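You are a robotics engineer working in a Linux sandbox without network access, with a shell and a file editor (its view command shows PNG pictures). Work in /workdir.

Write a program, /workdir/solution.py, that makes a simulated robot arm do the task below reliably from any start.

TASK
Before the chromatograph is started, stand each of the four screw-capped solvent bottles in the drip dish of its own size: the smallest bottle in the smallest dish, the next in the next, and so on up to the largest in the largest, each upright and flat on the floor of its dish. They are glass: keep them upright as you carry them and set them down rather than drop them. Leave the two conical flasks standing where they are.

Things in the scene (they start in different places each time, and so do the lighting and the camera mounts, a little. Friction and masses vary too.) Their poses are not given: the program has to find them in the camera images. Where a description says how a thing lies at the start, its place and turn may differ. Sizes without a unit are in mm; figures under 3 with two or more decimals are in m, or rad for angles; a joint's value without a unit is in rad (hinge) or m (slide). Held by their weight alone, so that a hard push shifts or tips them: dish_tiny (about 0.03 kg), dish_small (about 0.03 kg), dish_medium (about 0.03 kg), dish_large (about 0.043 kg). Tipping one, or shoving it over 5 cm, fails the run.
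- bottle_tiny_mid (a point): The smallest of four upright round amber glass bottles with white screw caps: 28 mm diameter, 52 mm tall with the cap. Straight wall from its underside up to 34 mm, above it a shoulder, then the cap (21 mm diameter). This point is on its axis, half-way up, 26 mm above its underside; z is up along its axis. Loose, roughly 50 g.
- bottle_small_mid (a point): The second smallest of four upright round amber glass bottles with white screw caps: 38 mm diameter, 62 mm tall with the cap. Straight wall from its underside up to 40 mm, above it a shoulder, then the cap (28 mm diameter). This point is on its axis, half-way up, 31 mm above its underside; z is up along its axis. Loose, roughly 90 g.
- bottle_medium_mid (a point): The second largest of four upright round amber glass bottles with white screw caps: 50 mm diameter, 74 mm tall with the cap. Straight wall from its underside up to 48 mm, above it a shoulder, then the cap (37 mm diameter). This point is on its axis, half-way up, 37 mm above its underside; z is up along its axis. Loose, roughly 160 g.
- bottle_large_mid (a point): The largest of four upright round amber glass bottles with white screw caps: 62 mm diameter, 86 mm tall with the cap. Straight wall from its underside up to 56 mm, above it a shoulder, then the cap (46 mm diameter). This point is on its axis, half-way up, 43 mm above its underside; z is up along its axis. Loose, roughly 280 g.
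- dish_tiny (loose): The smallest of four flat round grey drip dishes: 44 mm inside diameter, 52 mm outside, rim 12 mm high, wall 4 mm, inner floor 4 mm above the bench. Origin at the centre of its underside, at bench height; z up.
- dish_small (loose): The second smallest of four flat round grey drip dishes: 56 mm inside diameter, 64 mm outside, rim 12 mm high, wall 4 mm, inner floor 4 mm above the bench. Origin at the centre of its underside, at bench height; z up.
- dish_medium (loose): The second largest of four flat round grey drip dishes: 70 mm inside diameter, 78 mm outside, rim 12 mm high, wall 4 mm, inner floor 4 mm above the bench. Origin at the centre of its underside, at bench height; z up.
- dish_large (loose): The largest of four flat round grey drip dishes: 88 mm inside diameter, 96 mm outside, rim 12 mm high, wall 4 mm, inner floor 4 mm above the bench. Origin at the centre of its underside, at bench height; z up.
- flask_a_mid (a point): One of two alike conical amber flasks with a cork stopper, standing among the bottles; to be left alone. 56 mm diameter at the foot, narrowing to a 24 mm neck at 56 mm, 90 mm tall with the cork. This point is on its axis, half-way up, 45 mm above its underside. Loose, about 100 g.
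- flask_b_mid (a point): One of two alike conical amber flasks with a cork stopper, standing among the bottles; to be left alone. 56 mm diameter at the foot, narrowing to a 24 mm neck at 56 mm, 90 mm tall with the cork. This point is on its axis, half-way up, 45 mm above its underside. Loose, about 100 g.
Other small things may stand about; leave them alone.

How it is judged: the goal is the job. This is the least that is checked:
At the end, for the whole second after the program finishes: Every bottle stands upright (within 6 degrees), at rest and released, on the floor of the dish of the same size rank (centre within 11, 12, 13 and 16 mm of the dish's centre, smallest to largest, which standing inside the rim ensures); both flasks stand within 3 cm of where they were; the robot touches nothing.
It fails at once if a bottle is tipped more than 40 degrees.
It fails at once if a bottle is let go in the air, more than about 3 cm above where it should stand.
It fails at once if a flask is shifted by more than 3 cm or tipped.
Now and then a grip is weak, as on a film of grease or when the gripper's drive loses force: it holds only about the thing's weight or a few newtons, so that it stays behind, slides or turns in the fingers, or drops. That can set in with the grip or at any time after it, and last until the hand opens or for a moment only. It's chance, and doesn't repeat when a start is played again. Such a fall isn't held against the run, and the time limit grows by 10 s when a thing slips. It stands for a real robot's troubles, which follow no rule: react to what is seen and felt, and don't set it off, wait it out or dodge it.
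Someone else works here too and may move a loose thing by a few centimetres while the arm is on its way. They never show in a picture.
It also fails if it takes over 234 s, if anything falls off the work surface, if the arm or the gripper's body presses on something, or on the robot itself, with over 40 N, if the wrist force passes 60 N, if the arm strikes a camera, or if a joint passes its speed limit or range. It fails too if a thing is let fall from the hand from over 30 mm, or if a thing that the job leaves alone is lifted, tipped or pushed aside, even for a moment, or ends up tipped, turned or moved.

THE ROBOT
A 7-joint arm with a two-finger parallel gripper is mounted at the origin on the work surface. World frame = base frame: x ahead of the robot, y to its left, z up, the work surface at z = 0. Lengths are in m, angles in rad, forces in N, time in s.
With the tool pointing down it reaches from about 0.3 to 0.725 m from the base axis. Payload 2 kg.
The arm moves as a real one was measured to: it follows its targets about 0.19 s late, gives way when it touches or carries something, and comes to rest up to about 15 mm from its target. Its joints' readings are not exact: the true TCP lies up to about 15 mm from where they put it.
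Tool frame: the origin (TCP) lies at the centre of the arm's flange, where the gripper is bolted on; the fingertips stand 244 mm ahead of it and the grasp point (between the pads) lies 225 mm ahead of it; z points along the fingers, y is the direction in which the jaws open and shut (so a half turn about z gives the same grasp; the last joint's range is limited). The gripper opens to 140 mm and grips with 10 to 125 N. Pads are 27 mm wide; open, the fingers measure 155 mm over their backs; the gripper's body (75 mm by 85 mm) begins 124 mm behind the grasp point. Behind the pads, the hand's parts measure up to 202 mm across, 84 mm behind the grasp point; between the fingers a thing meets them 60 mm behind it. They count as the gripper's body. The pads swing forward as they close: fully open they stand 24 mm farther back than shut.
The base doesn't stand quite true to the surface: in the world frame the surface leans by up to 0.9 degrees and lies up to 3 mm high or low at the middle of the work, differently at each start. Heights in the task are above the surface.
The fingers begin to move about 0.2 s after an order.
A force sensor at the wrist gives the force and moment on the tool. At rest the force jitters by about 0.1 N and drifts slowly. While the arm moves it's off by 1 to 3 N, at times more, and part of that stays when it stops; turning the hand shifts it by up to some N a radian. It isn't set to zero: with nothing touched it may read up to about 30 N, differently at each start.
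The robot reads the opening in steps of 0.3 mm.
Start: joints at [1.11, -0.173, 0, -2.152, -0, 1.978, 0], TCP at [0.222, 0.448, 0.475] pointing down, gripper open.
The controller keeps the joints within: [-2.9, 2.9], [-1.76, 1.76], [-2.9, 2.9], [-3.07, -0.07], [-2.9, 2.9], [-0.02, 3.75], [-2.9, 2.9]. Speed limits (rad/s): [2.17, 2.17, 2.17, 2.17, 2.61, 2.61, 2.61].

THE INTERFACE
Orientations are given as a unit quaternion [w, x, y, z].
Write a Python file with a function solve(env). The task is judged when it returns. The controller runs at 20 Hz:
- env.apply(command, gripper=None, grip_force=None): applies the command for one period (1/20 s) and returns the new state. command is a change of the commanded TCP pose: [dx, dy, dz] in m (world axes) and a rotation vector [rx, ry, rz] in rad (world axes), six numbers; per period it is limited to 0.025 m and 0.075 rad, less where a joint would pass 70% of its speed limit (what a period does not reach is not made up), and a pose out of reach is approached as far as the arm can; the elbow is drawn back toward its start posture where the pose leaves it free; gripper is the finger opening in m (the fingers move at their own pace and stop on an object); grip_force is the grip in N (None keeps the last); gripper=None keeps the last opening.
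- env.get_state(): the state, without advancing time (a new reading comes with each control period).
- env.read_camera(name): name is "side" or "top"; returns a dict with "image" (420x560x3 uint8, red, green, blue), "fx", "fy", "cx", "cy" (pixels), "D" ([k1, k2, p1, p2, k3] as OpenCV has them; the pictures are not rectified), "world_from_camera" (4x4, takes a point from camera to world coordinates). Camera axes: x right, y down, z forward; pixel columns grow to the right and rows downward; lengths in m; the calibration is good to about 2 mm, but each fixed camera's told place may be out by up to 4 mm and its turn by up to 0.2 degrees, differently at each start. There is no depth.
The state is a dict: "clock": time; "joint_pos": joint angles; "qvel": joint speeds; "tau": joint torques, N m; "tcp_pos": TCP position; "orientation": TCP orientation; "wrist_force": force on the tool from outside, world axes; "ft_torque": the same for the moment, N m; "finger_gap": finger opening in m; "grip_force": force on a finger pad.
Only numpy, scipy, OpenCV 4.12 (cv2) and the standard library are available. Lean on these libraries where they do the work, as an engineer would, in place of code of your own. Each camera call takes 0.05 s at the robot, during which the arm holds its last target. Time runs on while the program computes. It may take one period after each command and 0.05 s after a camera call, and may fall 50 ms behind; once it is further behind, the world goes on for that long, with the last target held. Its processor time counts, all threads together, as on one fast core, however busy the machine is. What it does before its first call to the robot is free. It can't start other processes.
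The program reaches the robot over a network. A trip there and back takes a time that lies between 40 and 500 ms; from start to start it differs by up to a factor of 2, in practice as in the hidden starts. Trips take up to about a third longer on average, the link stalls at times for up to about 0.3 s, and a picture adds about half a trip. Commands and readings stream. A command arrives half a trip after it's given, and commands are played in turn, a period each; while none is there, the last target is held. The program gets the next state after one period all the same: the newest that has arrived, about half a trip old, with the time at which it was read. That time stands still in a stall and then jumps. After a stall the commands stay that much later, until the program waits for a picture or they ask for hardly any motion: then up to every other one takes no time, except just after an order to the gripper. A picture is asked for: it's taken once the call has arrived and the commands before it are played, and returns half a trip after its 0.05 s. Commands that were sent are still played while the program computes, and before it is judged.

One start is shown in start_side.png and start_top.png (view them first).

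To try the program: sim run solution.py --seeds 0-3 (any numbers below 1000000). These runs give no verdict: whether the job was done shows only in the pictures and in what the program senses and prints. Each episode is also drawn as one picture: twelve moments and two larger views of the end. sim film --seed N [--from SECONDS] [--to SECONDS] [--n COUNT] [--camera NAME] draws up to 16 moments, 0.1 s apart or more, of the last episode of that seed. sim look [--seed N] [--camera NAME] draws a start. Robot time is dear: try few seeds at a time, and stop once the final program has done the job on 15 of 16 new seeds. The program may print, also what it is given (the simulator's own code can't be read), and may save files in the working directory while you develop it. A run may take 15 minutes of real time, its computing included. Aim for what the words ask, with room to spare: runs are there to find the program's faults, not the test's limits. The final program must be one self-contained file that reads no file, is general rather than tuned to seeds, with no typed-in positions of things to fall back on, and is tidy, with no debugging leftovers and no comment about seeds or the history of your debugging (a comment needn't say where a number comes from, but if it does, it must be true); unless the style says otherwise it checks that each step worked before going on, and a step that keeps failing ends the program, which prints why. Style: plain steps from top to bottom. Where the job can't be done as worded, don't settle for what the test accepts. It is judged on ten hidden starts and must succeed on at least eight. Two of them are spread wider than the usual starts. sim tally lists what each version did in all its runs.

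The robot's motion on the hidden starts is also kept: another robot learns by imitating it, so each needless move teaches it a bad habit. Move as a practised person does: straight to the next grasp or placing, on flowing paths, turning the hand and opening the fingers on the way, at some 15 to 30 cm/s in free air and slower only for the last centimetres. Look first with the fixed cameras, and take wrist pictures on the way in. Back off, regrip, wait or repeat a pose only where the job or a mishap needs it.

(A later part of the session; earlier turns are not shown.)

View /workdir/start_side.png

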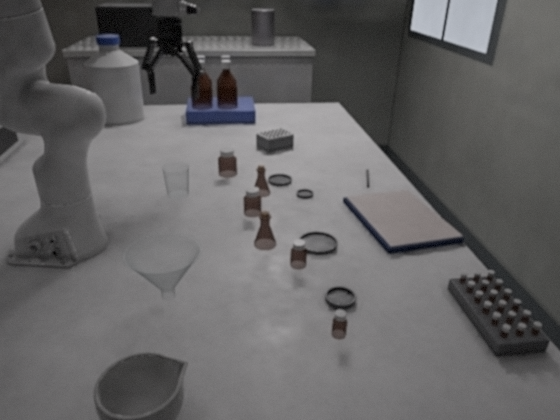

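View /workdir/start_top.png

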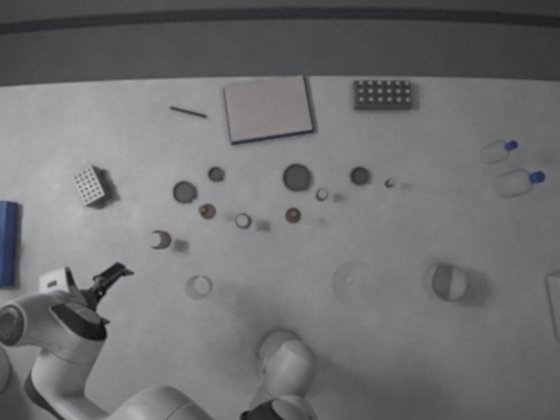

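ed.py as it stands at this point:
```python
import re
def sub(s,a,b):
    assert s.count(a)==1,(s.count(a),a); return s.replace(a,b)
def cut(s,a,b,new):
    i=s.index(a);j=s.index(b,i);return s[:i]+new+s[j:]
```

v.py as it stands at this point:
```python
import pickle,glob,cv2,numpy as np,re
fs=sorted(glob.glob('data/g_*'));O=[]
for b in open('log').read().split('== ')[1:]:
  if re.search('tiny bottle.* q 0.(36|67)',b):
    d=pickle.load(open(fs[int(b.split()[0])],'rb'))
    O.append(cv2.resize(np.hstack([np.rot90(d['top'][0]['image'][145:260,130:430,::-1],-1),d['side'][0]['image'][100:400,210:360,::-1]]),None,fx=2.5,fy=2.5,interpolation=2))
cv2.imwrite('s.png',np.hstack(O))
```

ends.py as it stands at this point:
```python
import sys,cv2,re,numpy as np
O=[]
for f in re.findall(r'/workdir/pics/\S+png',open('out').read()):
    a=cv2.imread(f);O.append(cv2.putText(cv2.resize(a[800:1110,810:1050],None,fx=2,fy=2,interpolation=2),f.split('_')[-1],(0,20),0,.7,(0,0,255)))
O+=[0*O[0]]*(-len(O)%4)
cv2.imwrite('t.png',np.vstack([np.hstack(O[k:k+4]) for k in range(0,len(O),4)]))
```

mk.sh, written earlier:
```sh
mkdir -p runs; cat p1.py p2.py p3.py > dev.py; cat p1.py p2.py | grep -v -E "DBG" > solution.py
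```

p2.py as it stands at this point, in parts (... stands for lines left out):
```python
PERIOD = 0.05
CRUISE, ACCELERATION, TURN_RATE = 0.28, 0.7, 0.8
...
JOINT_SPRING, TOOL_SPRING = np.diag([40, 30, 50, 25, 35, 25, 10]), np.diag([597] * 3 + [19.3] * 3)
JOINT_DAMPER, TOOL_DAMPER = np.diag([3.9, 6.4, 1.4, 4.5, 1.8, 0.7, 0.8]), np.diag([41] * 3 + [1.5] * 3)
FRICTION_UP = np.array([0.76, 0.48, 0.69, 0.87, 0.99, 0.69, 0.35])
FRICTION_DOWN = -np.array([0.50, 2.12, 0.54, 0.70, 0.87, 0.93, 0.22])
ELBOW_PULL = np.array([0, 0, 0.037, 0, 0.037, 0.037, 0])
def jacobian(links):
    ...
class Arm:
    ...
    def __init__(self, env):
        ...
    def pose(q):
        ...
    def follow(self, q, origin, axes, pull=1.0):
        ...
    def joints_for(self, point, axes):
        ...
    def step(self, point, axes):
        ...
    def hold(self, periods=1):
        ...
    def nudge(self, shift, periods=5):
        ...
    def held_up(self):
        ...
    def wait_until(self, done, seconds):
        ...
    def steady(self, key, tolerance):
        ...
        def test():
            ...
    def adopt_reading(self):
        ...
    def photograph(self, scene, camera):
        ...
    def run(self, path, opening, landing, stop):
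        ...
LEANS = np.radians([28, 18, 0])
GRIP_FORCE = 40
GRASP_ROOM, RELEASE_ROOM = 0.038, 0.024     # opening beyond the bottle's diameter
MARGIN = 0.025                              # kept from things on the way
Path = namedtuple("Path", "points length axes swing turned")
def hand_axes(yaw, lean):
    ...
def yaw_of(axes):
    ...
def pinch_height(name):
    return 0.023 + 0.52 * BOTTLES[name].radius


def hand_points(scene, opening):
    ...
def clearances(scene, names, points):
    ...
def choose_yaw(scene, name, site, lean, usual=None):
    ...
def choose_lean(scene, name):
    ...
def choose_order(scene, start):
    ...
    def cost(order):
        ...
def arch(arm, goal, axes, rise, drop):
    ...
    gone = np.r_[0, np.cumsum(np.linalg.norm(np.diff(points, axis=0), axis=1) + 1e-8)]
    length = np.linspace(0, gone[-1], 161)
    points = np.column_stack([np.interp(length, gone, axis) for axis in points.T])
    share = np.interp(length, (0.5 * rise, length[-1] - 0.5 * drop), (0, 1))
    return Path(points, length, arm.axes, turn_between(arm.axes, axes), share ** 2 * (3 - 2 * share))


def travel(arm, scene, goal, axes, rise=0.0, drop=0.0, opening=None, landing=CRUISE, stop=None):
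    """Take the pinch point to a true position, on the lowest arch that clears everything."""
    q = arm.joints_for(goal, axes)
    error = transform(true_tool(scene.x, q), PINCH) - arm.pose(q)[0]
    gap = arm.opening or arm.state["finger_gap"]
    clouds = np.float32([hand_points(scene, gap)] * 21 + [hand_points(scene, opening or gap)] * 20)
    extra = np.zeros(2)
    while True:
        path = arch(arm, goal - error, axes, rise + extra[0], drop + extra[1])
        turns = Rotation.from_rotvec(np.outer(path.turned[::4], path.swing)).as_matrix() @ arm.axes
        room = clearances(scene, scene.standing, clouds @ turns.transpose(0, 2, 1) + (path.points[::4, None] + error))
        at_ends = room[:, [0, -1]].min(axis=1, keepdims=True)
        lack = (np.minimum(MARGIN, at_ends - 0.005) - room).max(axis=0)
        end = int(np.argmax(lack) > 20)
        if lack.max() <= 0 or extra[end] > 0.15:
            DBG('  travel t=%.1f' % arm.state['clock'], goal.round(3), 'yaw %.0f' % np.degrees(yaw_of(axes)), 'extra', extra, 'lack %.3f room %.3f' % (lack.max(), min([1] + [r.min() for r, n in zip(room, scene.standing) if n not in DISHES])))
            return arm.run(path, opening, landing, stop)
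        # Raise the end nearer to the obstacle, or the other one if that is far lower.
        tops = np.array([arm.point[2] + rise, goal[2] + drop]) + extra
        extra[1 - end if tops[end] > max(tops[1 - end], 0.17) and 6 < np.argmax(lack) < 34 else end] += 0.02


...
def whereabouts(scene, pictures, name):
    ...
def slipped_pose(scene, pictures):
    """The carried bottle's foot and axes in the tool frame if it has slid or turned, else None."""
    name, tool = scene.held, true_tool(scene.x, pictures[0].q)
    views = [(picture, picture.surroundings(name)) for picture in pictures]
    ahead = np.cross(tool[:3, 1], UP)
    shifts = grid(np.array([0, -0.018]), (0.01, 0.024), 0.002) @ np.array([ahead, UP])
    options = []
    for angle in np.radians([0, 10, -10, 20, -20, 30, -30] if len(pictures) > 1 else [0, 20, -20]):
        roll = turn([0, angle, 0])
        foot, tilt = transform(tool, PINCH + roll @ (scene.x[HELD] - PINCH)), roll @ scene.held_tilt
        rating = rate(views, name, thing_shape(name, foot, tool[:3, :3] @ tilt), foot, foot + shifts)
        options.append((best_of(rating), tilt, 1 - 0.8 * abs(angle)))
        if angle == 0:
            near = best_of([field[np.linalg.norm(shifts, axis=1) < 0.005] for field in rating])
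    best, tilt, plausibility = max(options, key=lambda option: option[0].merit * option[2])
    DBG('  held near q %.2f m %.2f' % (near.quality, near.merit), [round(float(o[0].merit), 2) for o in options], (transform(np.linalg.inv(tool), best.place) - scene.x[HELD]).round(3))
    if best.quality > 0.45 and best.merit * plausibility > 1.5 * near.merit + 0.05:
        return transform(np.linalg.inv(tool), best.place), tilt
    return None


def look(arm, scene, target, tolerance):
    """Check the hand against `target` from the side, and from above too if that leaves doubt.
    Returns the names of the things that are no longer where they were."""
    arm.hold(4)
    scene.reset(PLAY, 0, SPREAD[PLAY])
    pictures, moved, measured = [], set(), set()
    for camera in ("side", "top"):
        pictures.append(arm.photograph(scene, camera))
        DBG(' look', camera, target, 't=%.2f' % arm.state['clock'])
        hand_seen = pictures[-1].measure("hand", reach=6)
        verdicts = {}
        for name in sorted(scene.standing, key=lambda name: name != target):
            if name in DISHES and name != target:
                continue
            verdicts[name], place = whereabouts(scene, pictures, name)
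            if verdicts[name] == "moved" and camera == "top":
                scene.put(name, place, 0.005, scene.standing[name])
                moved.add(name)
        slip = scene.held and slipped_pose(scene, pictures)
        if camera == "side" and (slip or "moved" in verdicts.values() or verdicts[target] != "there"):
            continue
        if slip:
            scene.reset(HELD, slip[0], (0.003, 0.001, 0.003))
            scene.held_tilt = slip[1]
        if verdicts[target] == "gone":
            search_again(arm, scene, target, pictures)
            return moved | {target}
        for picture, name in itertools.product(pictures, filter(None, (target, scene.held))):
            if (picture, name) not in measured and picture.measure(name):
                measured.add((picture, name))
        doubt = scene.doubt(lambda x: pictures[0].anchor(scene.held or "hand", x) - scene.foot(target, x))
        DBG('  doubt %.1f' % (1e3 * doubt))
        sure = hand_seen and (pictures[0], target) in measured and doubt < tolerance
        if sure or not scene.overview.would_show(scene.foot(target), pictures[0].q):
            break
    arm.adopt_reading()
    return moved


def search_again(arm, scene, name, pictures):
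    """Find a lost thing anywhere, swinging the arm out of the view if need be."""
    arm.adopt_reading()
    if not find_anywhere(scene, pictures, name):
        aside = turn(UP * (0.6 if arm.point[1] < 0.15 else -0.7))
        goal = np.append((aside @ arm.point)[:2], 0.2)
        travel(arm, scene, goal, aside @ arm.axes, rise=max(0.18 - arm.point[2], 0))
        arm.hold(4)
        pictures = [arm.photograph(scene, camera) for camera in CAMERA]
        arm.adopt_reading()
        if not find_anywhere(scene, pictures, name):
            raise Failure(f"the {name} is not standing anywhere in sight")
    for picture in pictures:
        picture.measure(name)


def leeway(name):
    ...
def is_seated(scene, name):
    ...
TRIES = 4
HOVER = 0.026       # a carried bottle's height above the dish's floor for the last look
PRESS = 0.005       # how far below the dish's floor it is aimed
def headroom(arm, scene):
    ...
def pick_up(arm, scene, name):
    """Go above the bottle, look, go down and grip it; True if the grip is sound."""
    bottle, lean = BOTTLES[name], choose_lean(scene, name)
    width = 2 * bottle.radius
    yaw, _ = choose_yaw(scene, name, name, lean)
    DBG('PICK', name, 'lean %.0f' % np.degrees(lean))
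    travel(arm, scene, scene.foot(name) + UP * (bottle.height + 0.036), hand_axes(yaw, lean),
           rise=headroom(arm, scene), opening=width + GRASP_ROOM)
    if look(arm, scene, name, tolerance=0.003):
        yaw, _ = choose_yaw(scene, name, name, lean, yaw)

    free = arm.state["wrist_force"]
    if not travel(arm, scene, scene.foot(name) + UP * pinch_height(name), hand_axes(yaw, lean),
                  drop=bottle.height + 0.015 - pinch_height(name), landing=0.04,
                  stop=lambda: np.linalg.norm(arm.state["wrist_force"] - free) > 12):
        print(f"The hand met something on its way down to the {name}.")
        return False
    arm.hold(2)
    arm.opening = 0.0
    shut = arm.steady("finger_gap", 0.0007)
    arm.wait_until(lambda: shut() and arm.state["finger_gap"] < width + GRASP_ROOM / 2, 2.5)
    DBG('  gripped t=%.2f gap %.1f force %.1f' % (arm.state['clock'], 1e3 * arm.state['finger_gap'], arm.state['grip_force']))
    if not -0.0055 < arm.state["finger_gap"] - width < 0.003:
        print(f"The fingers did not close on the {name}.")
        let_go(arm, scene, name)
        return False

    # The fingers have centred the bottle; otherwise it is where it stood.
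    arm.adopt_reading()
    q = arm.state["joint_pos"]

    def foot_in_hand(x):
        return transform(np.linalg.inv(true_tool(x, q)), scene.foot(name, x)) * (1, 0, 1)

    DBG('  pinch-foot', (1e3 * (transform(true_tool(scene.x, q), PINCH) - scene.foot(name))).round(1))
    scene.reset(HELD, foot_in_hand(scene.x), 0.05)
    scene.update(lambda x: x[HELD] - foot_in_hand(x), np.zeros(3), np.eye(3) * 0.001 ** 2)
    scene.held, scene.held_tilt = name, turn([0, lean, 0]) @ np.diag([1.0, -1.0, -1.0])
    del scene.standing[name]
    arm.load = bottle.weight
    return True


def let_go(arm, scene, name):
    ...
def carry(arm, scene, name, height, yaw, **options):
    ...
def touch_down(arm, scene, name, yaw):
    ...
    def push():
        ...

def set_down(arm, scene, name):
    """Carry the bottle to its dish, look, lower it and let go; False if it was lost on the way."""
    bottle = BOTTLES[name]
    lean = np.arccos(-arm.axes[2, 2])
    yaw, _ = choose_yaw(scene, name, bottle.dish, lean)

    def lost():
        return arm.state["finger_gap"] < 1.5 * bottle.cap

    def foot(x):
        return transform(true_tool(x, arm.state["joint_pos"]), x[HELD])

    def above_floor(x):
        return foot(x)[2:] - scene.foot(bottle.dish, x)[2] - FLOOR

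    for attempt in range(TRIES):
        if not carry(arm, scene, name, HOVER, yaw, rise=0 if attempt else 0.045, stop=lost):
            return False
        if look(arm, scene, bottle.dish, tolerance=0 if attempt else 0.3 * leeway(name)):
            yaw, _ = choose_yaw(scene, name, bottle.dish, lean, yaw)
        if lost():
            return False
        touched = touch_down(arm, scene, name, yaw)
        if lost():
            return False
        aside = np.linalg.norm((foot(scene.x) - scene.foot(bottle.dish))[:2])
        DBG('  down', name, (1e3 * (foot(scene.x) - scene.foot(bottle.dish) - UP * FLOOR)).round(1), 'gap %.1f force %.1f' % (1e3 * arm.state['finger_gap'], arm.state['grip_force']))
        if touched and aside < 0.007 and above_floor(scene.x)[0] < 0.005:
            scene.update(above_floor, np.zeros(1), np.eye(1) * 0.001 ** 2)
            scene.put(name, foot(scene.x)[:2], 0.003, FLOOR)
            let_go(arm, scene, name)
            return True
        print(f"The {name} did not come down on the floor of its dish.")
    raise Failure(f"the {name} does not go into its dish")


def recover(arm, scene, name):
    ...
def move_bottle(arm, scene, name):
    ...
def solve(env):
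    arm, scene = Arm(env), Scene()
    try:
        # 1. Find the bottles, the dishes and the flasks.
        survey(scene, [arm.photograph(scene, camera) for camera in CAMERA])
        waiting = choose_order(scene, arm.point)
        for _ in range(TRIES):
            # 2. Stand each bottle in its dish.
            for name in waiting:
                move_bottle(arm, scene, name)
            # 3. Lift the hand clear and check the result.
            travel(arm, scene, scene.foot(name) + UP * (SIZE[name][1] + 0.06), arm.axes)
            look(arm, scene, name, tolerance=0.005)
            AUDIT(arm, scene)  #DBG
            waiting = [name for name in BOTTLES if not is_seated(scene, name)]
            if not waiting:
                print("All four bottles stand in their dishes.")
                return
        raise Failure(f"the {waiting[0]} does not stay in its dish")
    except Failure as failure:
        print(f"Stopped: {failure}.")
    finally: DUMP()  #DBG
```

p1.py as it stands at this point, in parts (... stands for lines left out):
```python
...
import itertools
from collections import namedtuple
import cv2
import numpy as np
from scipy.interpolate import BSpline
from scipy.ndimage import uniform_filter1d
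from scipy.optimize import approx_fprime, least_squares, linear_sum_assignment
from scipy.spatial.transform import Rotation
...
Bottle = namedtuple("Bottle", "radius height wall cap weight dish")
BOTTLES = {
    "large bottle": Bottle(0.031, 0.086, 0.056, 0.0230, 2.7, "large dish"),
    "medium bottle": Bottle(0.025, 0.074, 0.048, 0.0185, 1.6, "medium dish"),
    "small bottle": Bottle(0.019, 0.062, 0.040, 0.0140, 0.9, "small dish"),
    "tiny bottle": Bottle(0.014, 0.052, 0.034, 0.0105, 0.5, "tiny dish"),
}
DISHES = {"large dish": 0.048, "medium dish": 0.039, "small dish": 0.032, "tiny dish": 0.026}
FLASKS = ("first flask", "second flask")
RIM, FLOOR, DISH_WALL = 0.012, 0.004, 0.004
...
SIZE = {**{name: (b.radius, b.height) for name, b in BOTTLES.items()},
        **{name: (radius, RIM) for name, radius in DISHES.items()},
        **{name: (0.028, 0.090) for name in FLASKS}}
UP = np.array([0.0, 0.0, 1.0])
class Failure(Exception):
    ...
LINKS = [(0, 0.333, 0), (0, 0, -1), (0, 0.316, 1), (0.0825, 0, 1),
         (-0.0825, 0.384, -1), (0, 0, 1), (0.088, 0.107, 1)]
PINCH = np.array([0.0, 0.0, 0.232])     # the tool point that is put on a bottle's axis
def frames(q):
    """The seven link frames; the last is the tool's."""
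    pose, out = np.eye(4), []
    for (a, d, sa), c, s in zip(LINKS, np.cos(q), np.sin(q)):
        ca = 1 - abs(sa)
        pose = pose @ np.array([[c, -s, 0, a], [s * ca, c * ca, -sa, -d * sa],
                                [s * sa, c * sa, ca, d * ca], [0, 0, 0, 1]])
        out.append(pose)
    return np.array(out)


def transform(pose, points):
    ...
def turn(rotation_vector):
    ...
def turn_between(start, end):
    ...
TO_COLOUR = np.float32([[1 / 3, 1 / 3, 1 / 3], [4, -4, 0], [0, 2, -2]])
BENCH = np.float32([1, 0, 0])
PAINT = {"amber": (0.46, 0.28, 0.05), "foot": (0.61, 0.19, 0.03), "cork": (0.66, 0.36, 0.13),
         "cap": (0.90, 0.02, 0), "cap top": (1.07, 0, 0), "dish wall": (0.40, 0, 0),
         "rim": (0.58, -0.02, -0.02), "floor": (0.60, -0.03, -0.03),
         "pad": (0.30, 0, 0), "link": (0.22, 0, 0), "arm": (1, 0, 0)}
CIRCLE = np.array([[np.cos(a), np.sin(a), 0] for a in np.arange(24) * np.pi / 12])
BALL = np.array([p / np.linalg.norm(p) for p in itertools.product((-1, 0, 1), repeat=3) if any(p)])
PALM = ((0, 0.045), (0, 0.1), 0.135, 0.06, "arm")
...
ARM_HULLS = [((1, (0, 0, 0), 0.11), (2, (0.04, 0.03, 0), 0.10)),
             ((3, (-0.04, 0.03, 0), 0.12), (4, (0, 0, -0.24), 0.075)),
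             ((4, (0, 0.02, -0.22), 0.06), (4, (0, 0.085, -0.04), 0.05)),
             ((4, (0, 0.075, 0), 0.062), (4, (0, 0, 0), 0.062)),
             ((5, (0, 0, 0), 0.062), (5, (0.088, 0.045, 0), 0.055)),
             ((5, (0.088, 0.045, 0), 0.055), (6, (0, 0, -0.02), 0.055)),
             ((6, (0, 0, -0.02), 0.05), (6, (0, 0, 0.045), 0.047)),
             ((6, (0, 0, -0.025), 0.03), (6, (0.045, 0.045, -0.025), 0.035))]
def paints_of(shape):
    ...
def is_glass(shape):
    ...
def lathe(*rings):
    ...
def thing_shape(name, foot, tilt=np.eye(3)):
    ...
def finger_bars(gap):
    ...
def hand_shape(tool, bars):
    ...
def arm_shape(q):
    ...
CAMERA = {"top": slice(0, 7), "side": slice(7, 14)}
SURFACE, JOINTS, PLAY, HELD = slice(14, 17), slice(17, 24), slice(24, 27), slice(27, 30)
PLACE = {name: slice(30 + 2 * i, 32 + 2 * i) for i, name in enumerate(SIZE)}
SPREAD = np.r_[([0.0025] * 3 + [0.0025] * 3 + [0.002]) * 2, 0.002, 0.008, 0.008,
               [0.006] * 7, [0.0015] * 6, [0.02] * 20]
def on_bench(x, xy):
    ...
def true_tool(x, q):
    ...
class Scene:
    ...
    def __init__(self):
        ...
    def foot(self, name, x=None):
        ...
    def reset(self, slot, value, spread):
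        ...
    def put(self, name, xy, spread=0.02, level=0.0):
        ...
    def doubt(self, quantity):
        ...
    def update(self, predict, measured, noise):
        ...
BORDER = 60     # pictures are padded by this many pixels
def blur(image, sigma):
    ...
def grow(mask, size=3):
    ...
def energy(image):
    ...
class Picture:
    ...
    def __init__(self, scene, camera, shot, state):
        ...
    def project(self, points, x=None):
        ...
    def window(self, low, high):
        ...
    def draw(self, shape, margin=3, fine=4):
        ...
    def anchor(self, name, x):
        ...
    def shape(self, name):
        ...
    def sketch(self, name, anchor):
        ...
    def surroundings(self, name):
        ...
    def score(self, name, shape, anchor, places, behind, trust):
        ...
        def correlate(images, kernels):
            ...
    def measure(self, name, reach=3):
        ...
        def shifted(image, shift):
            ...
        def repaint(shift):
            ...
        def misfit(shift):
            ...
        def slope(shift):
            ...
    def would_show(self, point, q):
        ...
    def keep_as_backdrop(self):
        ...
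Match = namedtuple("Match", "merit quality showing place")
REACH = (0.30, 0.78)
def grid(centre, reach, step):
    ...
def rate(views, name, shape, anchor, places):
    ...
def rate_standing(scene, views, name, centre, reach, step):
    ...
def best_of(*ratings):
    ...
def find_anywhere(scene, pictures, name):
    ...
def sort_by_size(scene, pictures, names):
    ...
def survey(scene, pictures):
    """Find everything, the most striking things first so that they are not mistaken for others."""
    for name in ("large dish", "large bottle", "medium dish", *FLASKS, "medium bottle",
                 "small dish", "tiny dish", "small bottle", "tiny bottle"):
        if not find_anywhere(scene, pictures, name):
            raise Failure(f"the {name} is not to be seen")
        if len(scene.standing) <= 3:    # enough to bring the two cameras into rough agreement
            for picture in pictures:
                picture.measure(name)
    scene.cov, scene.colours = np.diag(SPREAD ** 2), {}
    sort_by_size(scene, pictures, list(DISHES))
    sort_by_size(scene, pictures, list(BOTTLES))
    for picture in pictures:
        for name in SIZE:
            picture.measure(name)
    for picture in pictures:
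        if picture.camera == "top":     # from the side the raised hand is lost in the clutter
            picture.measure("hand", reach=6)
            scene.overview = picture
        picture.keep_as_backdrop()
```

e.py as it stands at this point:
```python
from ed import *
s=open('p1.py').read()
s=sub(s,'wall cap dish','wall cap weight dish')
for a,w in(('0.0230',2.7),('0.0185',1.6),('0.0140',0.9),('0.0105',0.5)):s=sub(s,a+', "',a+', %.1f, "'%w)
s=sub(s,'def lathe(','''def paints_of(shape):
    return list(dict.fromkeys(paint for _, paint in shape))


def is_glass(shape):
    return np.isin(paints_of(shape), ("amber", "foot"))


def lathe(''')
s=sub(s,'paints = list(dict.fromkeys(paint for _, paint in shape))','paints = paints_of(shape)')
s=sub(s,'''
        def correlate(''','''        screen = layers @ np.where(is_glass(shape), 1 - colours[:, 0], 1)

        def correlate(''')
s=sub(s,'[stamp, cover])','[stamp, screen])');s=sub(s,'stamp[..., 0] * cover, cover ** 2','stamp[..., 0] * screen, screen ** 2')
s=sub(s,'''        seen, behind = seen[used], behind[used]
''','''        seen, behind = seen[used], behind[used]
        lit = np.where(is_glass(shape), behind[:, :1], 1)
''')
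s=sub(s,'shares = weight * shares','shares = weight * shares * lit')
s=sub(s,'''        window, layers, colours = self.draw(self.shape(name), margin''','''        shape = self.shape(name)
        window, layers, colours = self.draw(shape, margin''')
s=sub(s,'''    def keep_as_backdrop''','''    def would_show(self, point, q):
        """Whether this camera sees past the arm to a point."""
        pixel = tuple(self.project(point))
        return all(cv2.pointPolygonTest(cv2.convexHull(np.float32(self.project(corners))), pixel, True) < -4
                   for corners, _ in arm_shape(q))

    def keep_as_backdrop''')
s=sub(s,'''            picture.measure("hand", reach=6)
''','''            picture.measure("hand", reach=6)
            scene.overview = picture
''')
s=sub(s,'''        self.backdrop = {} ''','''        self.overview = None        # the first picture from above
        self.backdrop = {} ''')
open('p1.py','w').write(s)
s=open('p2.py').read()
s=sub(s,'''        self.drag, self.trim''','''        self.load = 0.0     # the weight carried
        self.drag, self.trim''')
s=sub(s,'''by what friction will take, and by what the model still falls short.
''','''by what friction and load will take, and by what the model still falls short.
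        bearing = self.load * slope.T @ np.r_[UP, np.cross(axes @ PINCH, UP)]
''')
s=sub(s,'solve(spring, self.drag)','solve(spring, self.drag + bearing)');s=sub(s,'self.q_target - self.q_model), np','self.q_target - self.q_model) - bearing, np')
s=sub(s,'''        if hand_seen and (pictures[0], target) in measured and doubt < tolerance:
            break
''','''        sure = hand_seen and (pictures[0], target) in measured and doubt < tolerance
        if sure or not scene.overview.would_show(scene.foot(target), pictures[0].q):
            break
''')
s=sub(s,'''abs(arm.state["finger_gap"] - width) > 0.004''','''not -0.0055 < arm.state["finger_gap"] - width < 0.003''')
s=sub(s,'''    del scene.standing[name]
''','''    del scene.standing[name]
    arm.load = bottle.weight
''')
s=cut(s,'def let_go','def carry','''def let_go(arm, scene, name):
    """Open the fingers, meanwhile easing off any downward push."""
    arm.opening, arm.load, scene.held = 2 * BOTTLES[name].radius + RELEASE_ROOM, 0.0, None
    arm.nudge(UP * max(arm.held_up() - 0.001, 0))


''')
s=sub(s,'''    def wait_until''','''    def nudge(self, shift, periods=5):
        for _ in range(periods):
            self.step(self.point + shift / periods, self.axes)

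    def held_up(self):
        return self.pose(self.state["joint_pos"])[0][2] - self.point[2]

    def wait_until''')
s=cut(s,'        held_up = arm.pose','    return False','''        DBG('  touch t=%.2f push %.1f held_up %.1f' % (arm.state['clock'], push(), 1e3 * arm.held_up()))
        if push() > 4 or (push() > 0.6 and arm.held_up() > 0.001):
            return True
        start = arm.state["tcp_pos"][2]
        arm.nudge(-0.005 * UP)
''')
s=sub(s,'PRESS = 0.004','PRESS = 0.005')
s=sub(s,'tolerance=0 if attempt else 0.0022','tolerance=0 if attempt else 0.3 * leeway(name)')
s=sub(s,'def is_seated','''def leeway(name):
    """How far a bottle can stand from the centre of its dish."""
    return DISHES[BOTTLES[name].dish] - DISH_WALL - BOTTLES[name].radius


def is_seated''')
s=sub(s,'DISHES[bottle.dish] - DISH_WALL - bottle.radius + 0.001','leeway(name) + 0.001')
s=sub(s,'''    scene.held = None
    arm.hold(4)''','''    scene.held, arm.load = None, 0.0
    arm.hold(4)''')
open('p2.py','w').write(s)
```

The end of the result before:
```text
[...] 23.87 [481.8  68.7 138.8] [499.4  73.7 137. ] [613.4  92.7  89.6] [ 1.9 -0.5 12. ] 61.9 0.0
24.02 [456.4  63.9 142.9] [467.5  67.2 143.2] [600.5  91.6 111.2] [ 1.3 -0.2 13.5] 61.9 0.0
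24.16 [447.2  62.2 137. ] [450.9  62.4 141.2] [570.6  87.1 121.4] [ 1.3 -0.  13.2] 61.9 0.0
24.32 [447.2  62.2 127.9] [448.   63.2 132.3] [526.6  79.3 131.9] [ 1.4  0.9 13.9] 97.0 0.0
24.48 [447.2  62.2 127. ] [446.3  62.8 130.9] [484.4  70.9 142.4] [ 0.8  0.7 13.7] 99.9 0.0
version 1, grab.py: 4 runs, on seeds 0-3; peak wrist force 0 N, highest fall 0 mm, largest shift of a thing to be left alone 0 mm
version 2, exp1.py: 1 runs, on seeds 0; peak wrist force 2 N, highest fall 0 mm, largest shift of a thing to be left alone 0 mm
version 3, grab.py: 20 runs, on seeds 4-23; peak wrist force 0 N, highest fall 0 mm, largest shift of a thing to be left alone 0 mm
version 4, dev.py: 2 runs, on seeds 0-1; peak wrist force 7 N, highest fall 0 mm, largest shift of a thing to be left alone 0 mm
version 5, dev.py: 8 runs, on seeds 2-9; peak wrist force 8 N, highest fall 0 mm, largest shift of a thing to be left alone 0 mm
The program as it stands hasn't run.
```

```bash
cd /workdir; cat > e.py <<'E'
from ed import *
s=open('p2.py').read()
s=sub(s,'0.023 + 0.52 *','0.026 + 0.43 *')
s=sub(s,'opening=None, landing=CRUISE, stop=None):','opening=None, landing=CRUISE,\n           margin=MARGIN, stop=None):')
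s=sub(s,'''        lack = (np.minimum(MARGIN, at_ends - 0.005) - room).max(axis=0)
''','''        wanted = np.minimum(margin, at_ends - np.maximum(at_ends / 4, 0.003))
        lack = (wanted - room).max(axis=0, initial=0)
''')
s=sub(s,'    return np.array(out)\n','    return np.reshape(out, (-1, len(points)))\n')
s=sub(s,'''        return self.pose(self.state["joint_pos"])[0][2] - self.point[2]''','''        """How much higher the hand is than it would be in free air."""
        return self.pose(self.state["joint_pos"])[0][2] - self.pose(self.q_model)[0][2] - self.sag[2]''')
s=sub(s,'push() > 4 or (push() > 0.6 and arm.held_up() > 0.001)','push() > 2.5 or arm.held_up() > (0.0005 if push() > 0.6 else 0.002)')
s=sub(s,'arm.held_up() - 0.001, 0','arm.held_up() + 0.001, 0')
s=cut(s,'    free = arm.state["wrist_force"]\n','        print(f"The hand met','''    # Any sideways correction is made before the fingertips pass the cap.
    free, goal = arm.state["wrist_force"], scene.foot(name) + UP * pinch_height(name)
    way = transform(true_tool(scene.x, arm.state["joint_pos"]), PINCH) - goal
    if not travel(arm, scene, goal, hand_axes(yaw, lean), landing=0.04, margin=0.009,
                  drop=way[2] - max(0.025 - np.linalg.norm(way[:2]), 0.003),
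                  stop=lambda: np.linalg.norm(arm.state["wrist_force"] - free) > 12):
''')
s=sub(s,'''    if not -0.0055 < arm.state["finger_gap"] - width < 0.003:
        print(f"The fingers did not close on the {name}.")''','''    if not -0.0055 < arm.state["finger_gap"] - width < 0.003 or arm.state["grip_force"] < 8:
        print(f"The fingers have no firm hold of the {name}.")''')
# look
s=sub(s,'Returns the names of the things that are no longer where they were."""','Returns the things that are no longer where they were, each "moved" or "gone"."""')
s=sub(s,'pictures, moved, measured = [], set(), set()','pictures, measured = [], set()')
s=sub(s,'''                moved.add(name)
''','''        changed = {name: verdict for name, verdict in verdicts.items() if verdict in ("moved", "gone")}
''')
s=sub(s,'"moved" in verdicts.values()','changed')
s=sub(s,'return moved | {target}','return changed');s=sub(s,'    return moved\n','    return changed\n')
s=sub(s,'''            if (picture, name) not in measured and picture''','''            covered = picture.camera == "top" and name in DISHES    # by the carried bottle
            if not covered and (picture, name) not in measured and picture''')
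s=cut(s,'def search_again','    for picture in pictures:\n        picture.measure','''def clear_view(arm, scene):
    """Swing the arm out of the way and take both pictures."""
    aside = turn(UP * (-0.7 if arm.point[1] < -0.3 else 0.6))
    goal = np.append((aside @ arm.point)[:2], 0.3)
    travel(arm, scene, goal, aside @ arm.axes, rise=max(0.28 - arm.point[2], 0))
    arm.hold(4)
    return [arm.photograph(scene, camera) for camera in CAMERA]


def search_again(arm, scene, name, pictures):
    """Find a lost thing anywhere on the bench."""
    arm.adopt_reading()
    if not (find_anywhere(scene, pictures, name) or find_anywhere(scene, clear_view(arm, scene), name)):
        raise Failure(f"the {name} is not standing anywhere in sight")
''')
s=sub(s,'(-0.7 if arm.point[1] < -0.3 else 0.6)','(-0.7 if arm.point[1] > 0.25 else 0.7)')
s=sub(s,'''    def lost():
''','''    def slid():
        return arm.state["finger_gap"] < gap - 0.0035

    def lost():
''')
s=cut(s,'        if not carry(arm, scene, name, HOVER','        touched =','''        # The lift is high enough not to drag along a bottle that stays behind.
        gap, lift = arm.state["finger_gap"], bottle.height + 0.045 - pinch_height(name)
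        arrived = carry(arm, scene, name, HOVER, yaw, rise=0 if attempt else lift, stop=slid)
        if not arrived:
            arm.wait_until(arm.steady("finger_gap", 0.0007), 1.0)
        if not lost() and look(arm, scene, bottle.dish, tolerance=0 if attempt else 0.33 * leeway(name)):
            yaw, _ = choose_yaw(scene, name, bottle.dish, lean, yaw)
        if lost():
            return False
        if not arrived:
            print(f"The {name} slid in the fingers.")
            continue
''')
s=sub(s,'''floor of its dish.")
''','''floor of its dish.")
        if touched:     # the bottle may well hang lower than was thought
            scene.update(above_floor, np.zeros(1), np.eye(1) * 0.003 ** 2)
''')
s=sub(s,'np.array([0, -0.018]), (0.01, 0.024)','np.array([0, -0.026]), (0.01, 0.032)')
s=sub(s,'''            look(arm, scene, name, tolerance=0.005)''','''            changed = look(arm, scene, name, tolerance=0.005)''')
s=sub(s,'if not is_seated(scene, name)]','if changed.get(name) == "gone" or not is_seated(scene, name)]')
open('p2.py','w').write(s)
s=open('p1.py').read()
s=sub(s,'> 25:','> 20:')
open('p1.py','w').write(s)
E
python3 e.py; sh mk.sh; grep -E "==|\[ ?0\.3[0-7]" log | grep -B1 find; cat > v.py <<'E'
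from dev import *
from builtins import print
import glob,re
fs=sorted(glob.glob('data/g_*'));O=[]
for b in open('log').read().split('== ')[1:]:
  if re.search(r'find large bottle \[ ?0\.3[0-7]',b):
    f=fs[int(b.split()[0])];print(f);d=pickle.load(open(f,'rb'))
    O.append(cv2.resize(np.hstack([np.rot90(d['top'][0]['image'][190:320,130:430,::-1],-1),d['side'][0]['image'][100:400,110:290,::-1]]),None,fx=2.1,fy=2.1,interpolation=2))
cv2.imwrite('s.png',np.hstack(O))
E
python3 v.py
```

View /workdir/s.png

```text
    fit side large bottle rms 0.129 vis 1.00    upd [0.0243 0.4077] [0.3099 0.3275] chi2 0.0
  find first flask [0.368 0.376] q 0.94 merit 16.01 second 0.91
--
== 2
  find first flask [ 0.366 -0.208] q 0.95 merit 16.13 second 0.99
--
== 3
  find small bottle [0.376 0.236] q 0.91 merit 4.07 second 0.12
--
== 5
  find tiny bottle [ 0.36  -0.436] q 0.89 merit 2.49 second 0.05
--
    fit top large dish rms 0.036 vis 1.00    upd [0.3708 0.6313] [0.2558 0.2559] chi2 0.2
  find large bottle [ 0.378 -0.184] q 0.91 merit 8.29 second 0.25
  find first flask [0.336 0.244] q 0.89 merit 11.00 second 0.68
  find medium bottle [0.37  0.388] q 0.90 merit 6.91 second 0.14
--
    fit side large dish rms 0.043 vis 1.00    upd [0.3632 0.7134] [0.2685 0.2627] chi2 0.2
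  find medium bottle [ 0.36  -0.318] q 0.89 merit 5.28 second 0.09
--
    fit top large dish rms 0.034 vis 1.00    upd [0.3046 0.0822] [0.2567 0.2572] chi2 0.0
  find first flask [ 0.378 -0.05 ] q 0.92 merit 14.63 second 0.97
--
== 18
  find large bottle [ 0.376 -0.298] q 0.89 merit 10.50 second 0.13
--
== 21
  find large bottle [0.336 0.272] q 0.92 merit 13.90 second 0.31
--
    fit side large bottle rms 0.138 vis 1.00    upd [0.2119 0.1407] [0.3684 0.4878] chi2 0.1
  find tiny bottle [0.374 0.262] q 0.83 merit 1.17 second 0.05
data/g_1799215156862959253.pkl
data/g_1799215174328649008.pkl
data/g_1799215181695552288.pkl
```

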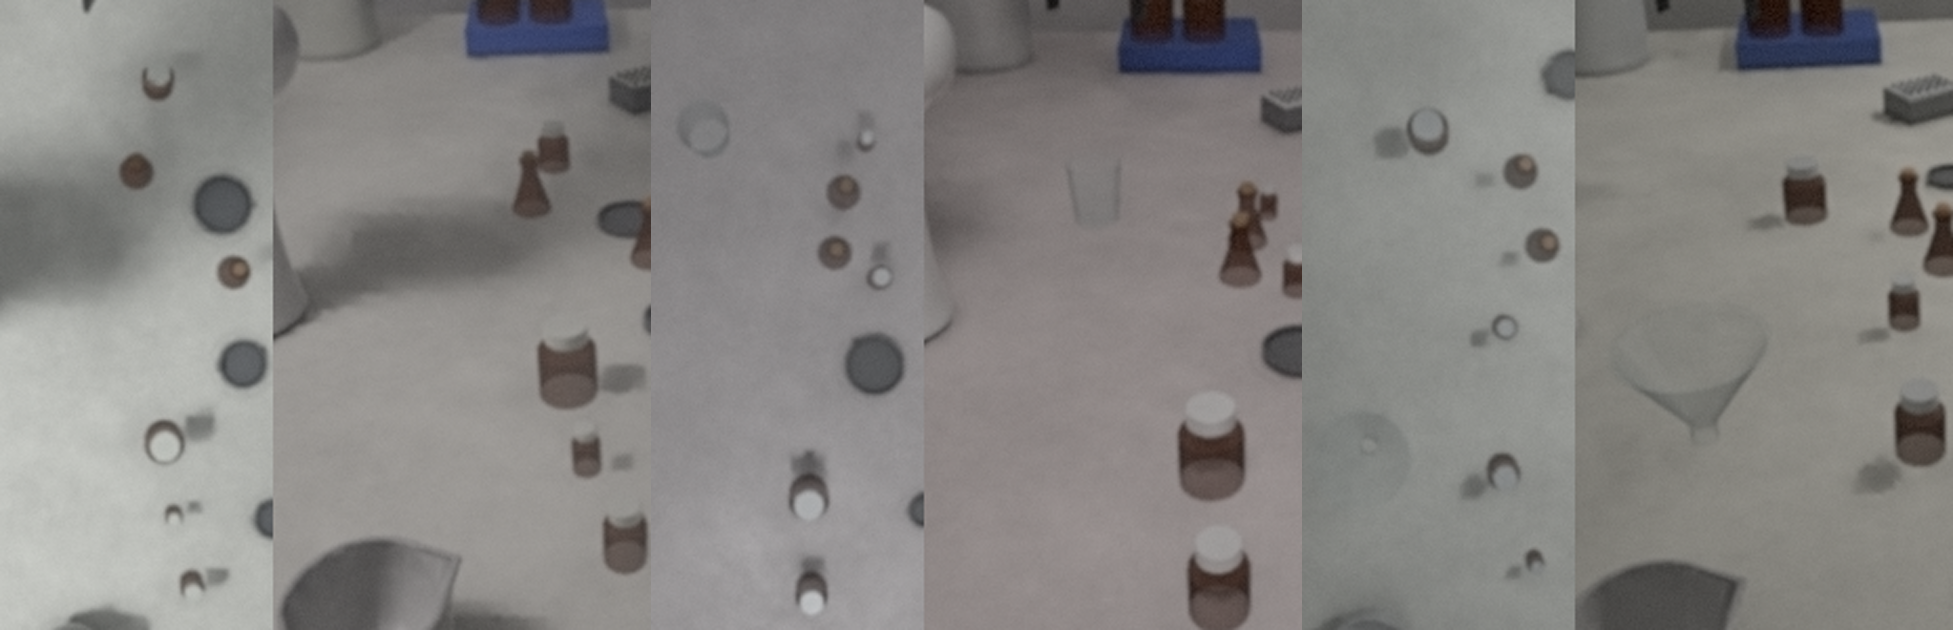

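```bash
cd /workdir; cat > p4.py <<'E'
_set_down=set_down;_touch=touch_down;SEEN=[]
def set_down(arm,scene,name):
    global touch_down
    if name in SEEN:return _set_down(arm,scene,name)
    SEEN.append(name);k=len(SEEN);b=BOTTLES[name];env=arm.env;z0=arm.point[2];print('INJECT',k,name)
    class W:
        on=True
        read_camera=staticmethod(env.read_camera);get_state=staticmethod(env.get_state)
        def apply(s,c,gripper,grip_force):
            if arm.point[2]-z0>(b.height-.012 if k==1 else b.wall-.030):s.on=False
            return env.apply(c,gripper=2*b.radius+.003 if s.on else gripper,grip_force=grip_force)
    if k<3:arm.env=W();arm.hold(3)
    if k==3:scene.x[PLACE[b.dish]]+=(.02,-.022)
    if k==4:
        def touch_down(arm,scene,name,yaw):
            global touch_down
            touch_down=_touch;d=leeway(name)+.004;scene.x[PLAY][1]+=d
            return _touch(arm,scene,name,yaw)
    try:return _set_down(arm,scene,name)
    finally:arm.env=env
E
cat dev.py p4.py > inj.py; sim run inj.py --seeds 11,12,21 > out; grep -v drawn out; python3 ends.py
```

View /workdir/t.png

```text
seed 11: ran (72.0 s, 3.55 s of it while the program computed)
  peaks (forces smoothed over 0.04 s; joint_speed as a share of its limit): {'wrist_N': 9.57, 'joint_speed': 0.42}
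  printed:
    INJECT 1 medium bottle
    The medium bottle slipped out of the fingers.
    INJECT 2 large bottle
    The large bottle slid in the fingers.
    The large bottle did not come down on the floor of its dish.
    INJECT 3 small bottle
    INJECT 4 tiny bottle
    The tiny bottle did not come down on the floor of its dish.
    All four bottles stand in their dishes.
    runs/8460408374 23 pictures
      seated? medium bottle 473.1
      down medium bottle [-1.4  1.  -0.7] gap 47.4 force 39.9
      down large bottle [-0.  -2.7  5.4] gap 43.0 force 43.4
    !! The large bottle did not come down on the floor of its dish.
      down large bottle [-0.  -4.   4.5] gap 43.0 force 43.5
      where small dish moved near q 0.45 m 0.05 s 3.36 best q 0.92 m 2.66 [-0.018  0.022]
      where small dish moved near q 0.41 m 0.04 s 3.59 best q 0.92 m 3.57 [-0.02   0.022]
      down small bottle [-3.6  0.2  0.4] gap 34.8 force 41.4
      down tiny bottle [-0.3 -2.3  8.5] gap 25.0 force 41.4
    !! The tiny bottle did not come down on the floor of its dish.
      down tiny bottle [ 0.8 -0.6  3.3] gap 25.0 force 41.4
      seated? large bottle 2.3
      seated? medium bottle 2.6
      seated? small bottle 3.7
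      seated? tiny bottle 1.6
seed 12: ran (59.61 s, 2.98 s of it while the program computed)
  peaks (forces smoothed over 0.04 s; joint_speed as a share of its limit): {'wrist_N': 6.78, 'joint_speed': 0.38}
  printed:
    INJECT 1 large bottle
    The large bottle slipped out of the fingers.
    INJECT 2 medium bottle
    INJECT 3 tiny bottle
    INJECT 4 small bottle
    The small bottle did not come down on the floor of its dish.
    All four bottles stand in their dishes.
    runs/8421635199 20 pictures
      seated? large bottle 663.7
      down large bottle [-0.9 -0.   1.6] gap 59.7 force 42.0
      down medium bottle [-2.4 -1.9 -1.8] gap 46.1 force 41.3
      where tiny dish moved near q 0.38 m 0.02 s 2.57 best q 0.91 m 1.80 [-0.018  0.022]
      where tiny dish moved near q 0.42 m 0.05 s 3.96 best q 0.92 m 3.47 [-0.02   0.022]
      down tiny bottle [ 0.  -1.4  0.7] gap 25.0 force 40.6
      down small bottle [ 0.1 -0.3  8.7] gap 35.4 force 39.8
    !! The small bottle did not come down on the floor of its dish.
      down small bottle [-1.2 -1.3 -1.9] gap 35.4 force 39.6
      seated? large bottle 2.2
      seated? medium bottle 3.8
      seated? small bottle 2.9
      seated? tiny bottle 0.9
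seed 21: ran (41.93 s, 2.18 s of it while the program computed)
  peaks (forces smoothed over 0.04 s; joint_speed as a share of its limit): {'wrist_N': 10.77, 'joint_speed': 0.49}
  printed:
    INJECT 1 large bottle
    The large bottle slipped out of the fingers.
    INJECT 2 small bottle
    The small bottle did not come down on the floor of its dish.
    The small bottle did not come down on the floor of its dish.
    The small bottle did not come down on the floor of its dish.
    The small bottle did not come down on the floor of its dish.
    Stopped: the small bottle does not go into its dish.
    runs/8384349109 12 pictures
      seated? large bottle 424.8
      down large bottle [-1.6  1.3  0.9] gap 60.0 force 40.8
      down small bottle [ 0.4  1.1 10.7] gap 34.4 force 42.3
    !! The small bottle did not come down on the floor of its dish.
      down small bottle [-1.3 -0.4  9. ] gap 34.4 force 42.4
    !! The small bottle did not come down on the floor of its dish.
      down small bottle [ 0.6 -0.   7.8] gap 34.4 force 42.3
    !! The small bottle did not come down on the floor of its dish.
      down small bottle [ 1.1 -0.   6.8] gap 34.4 force 42.3
    !! The small bottle did not come down on the floor of its dish.
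3 run
```

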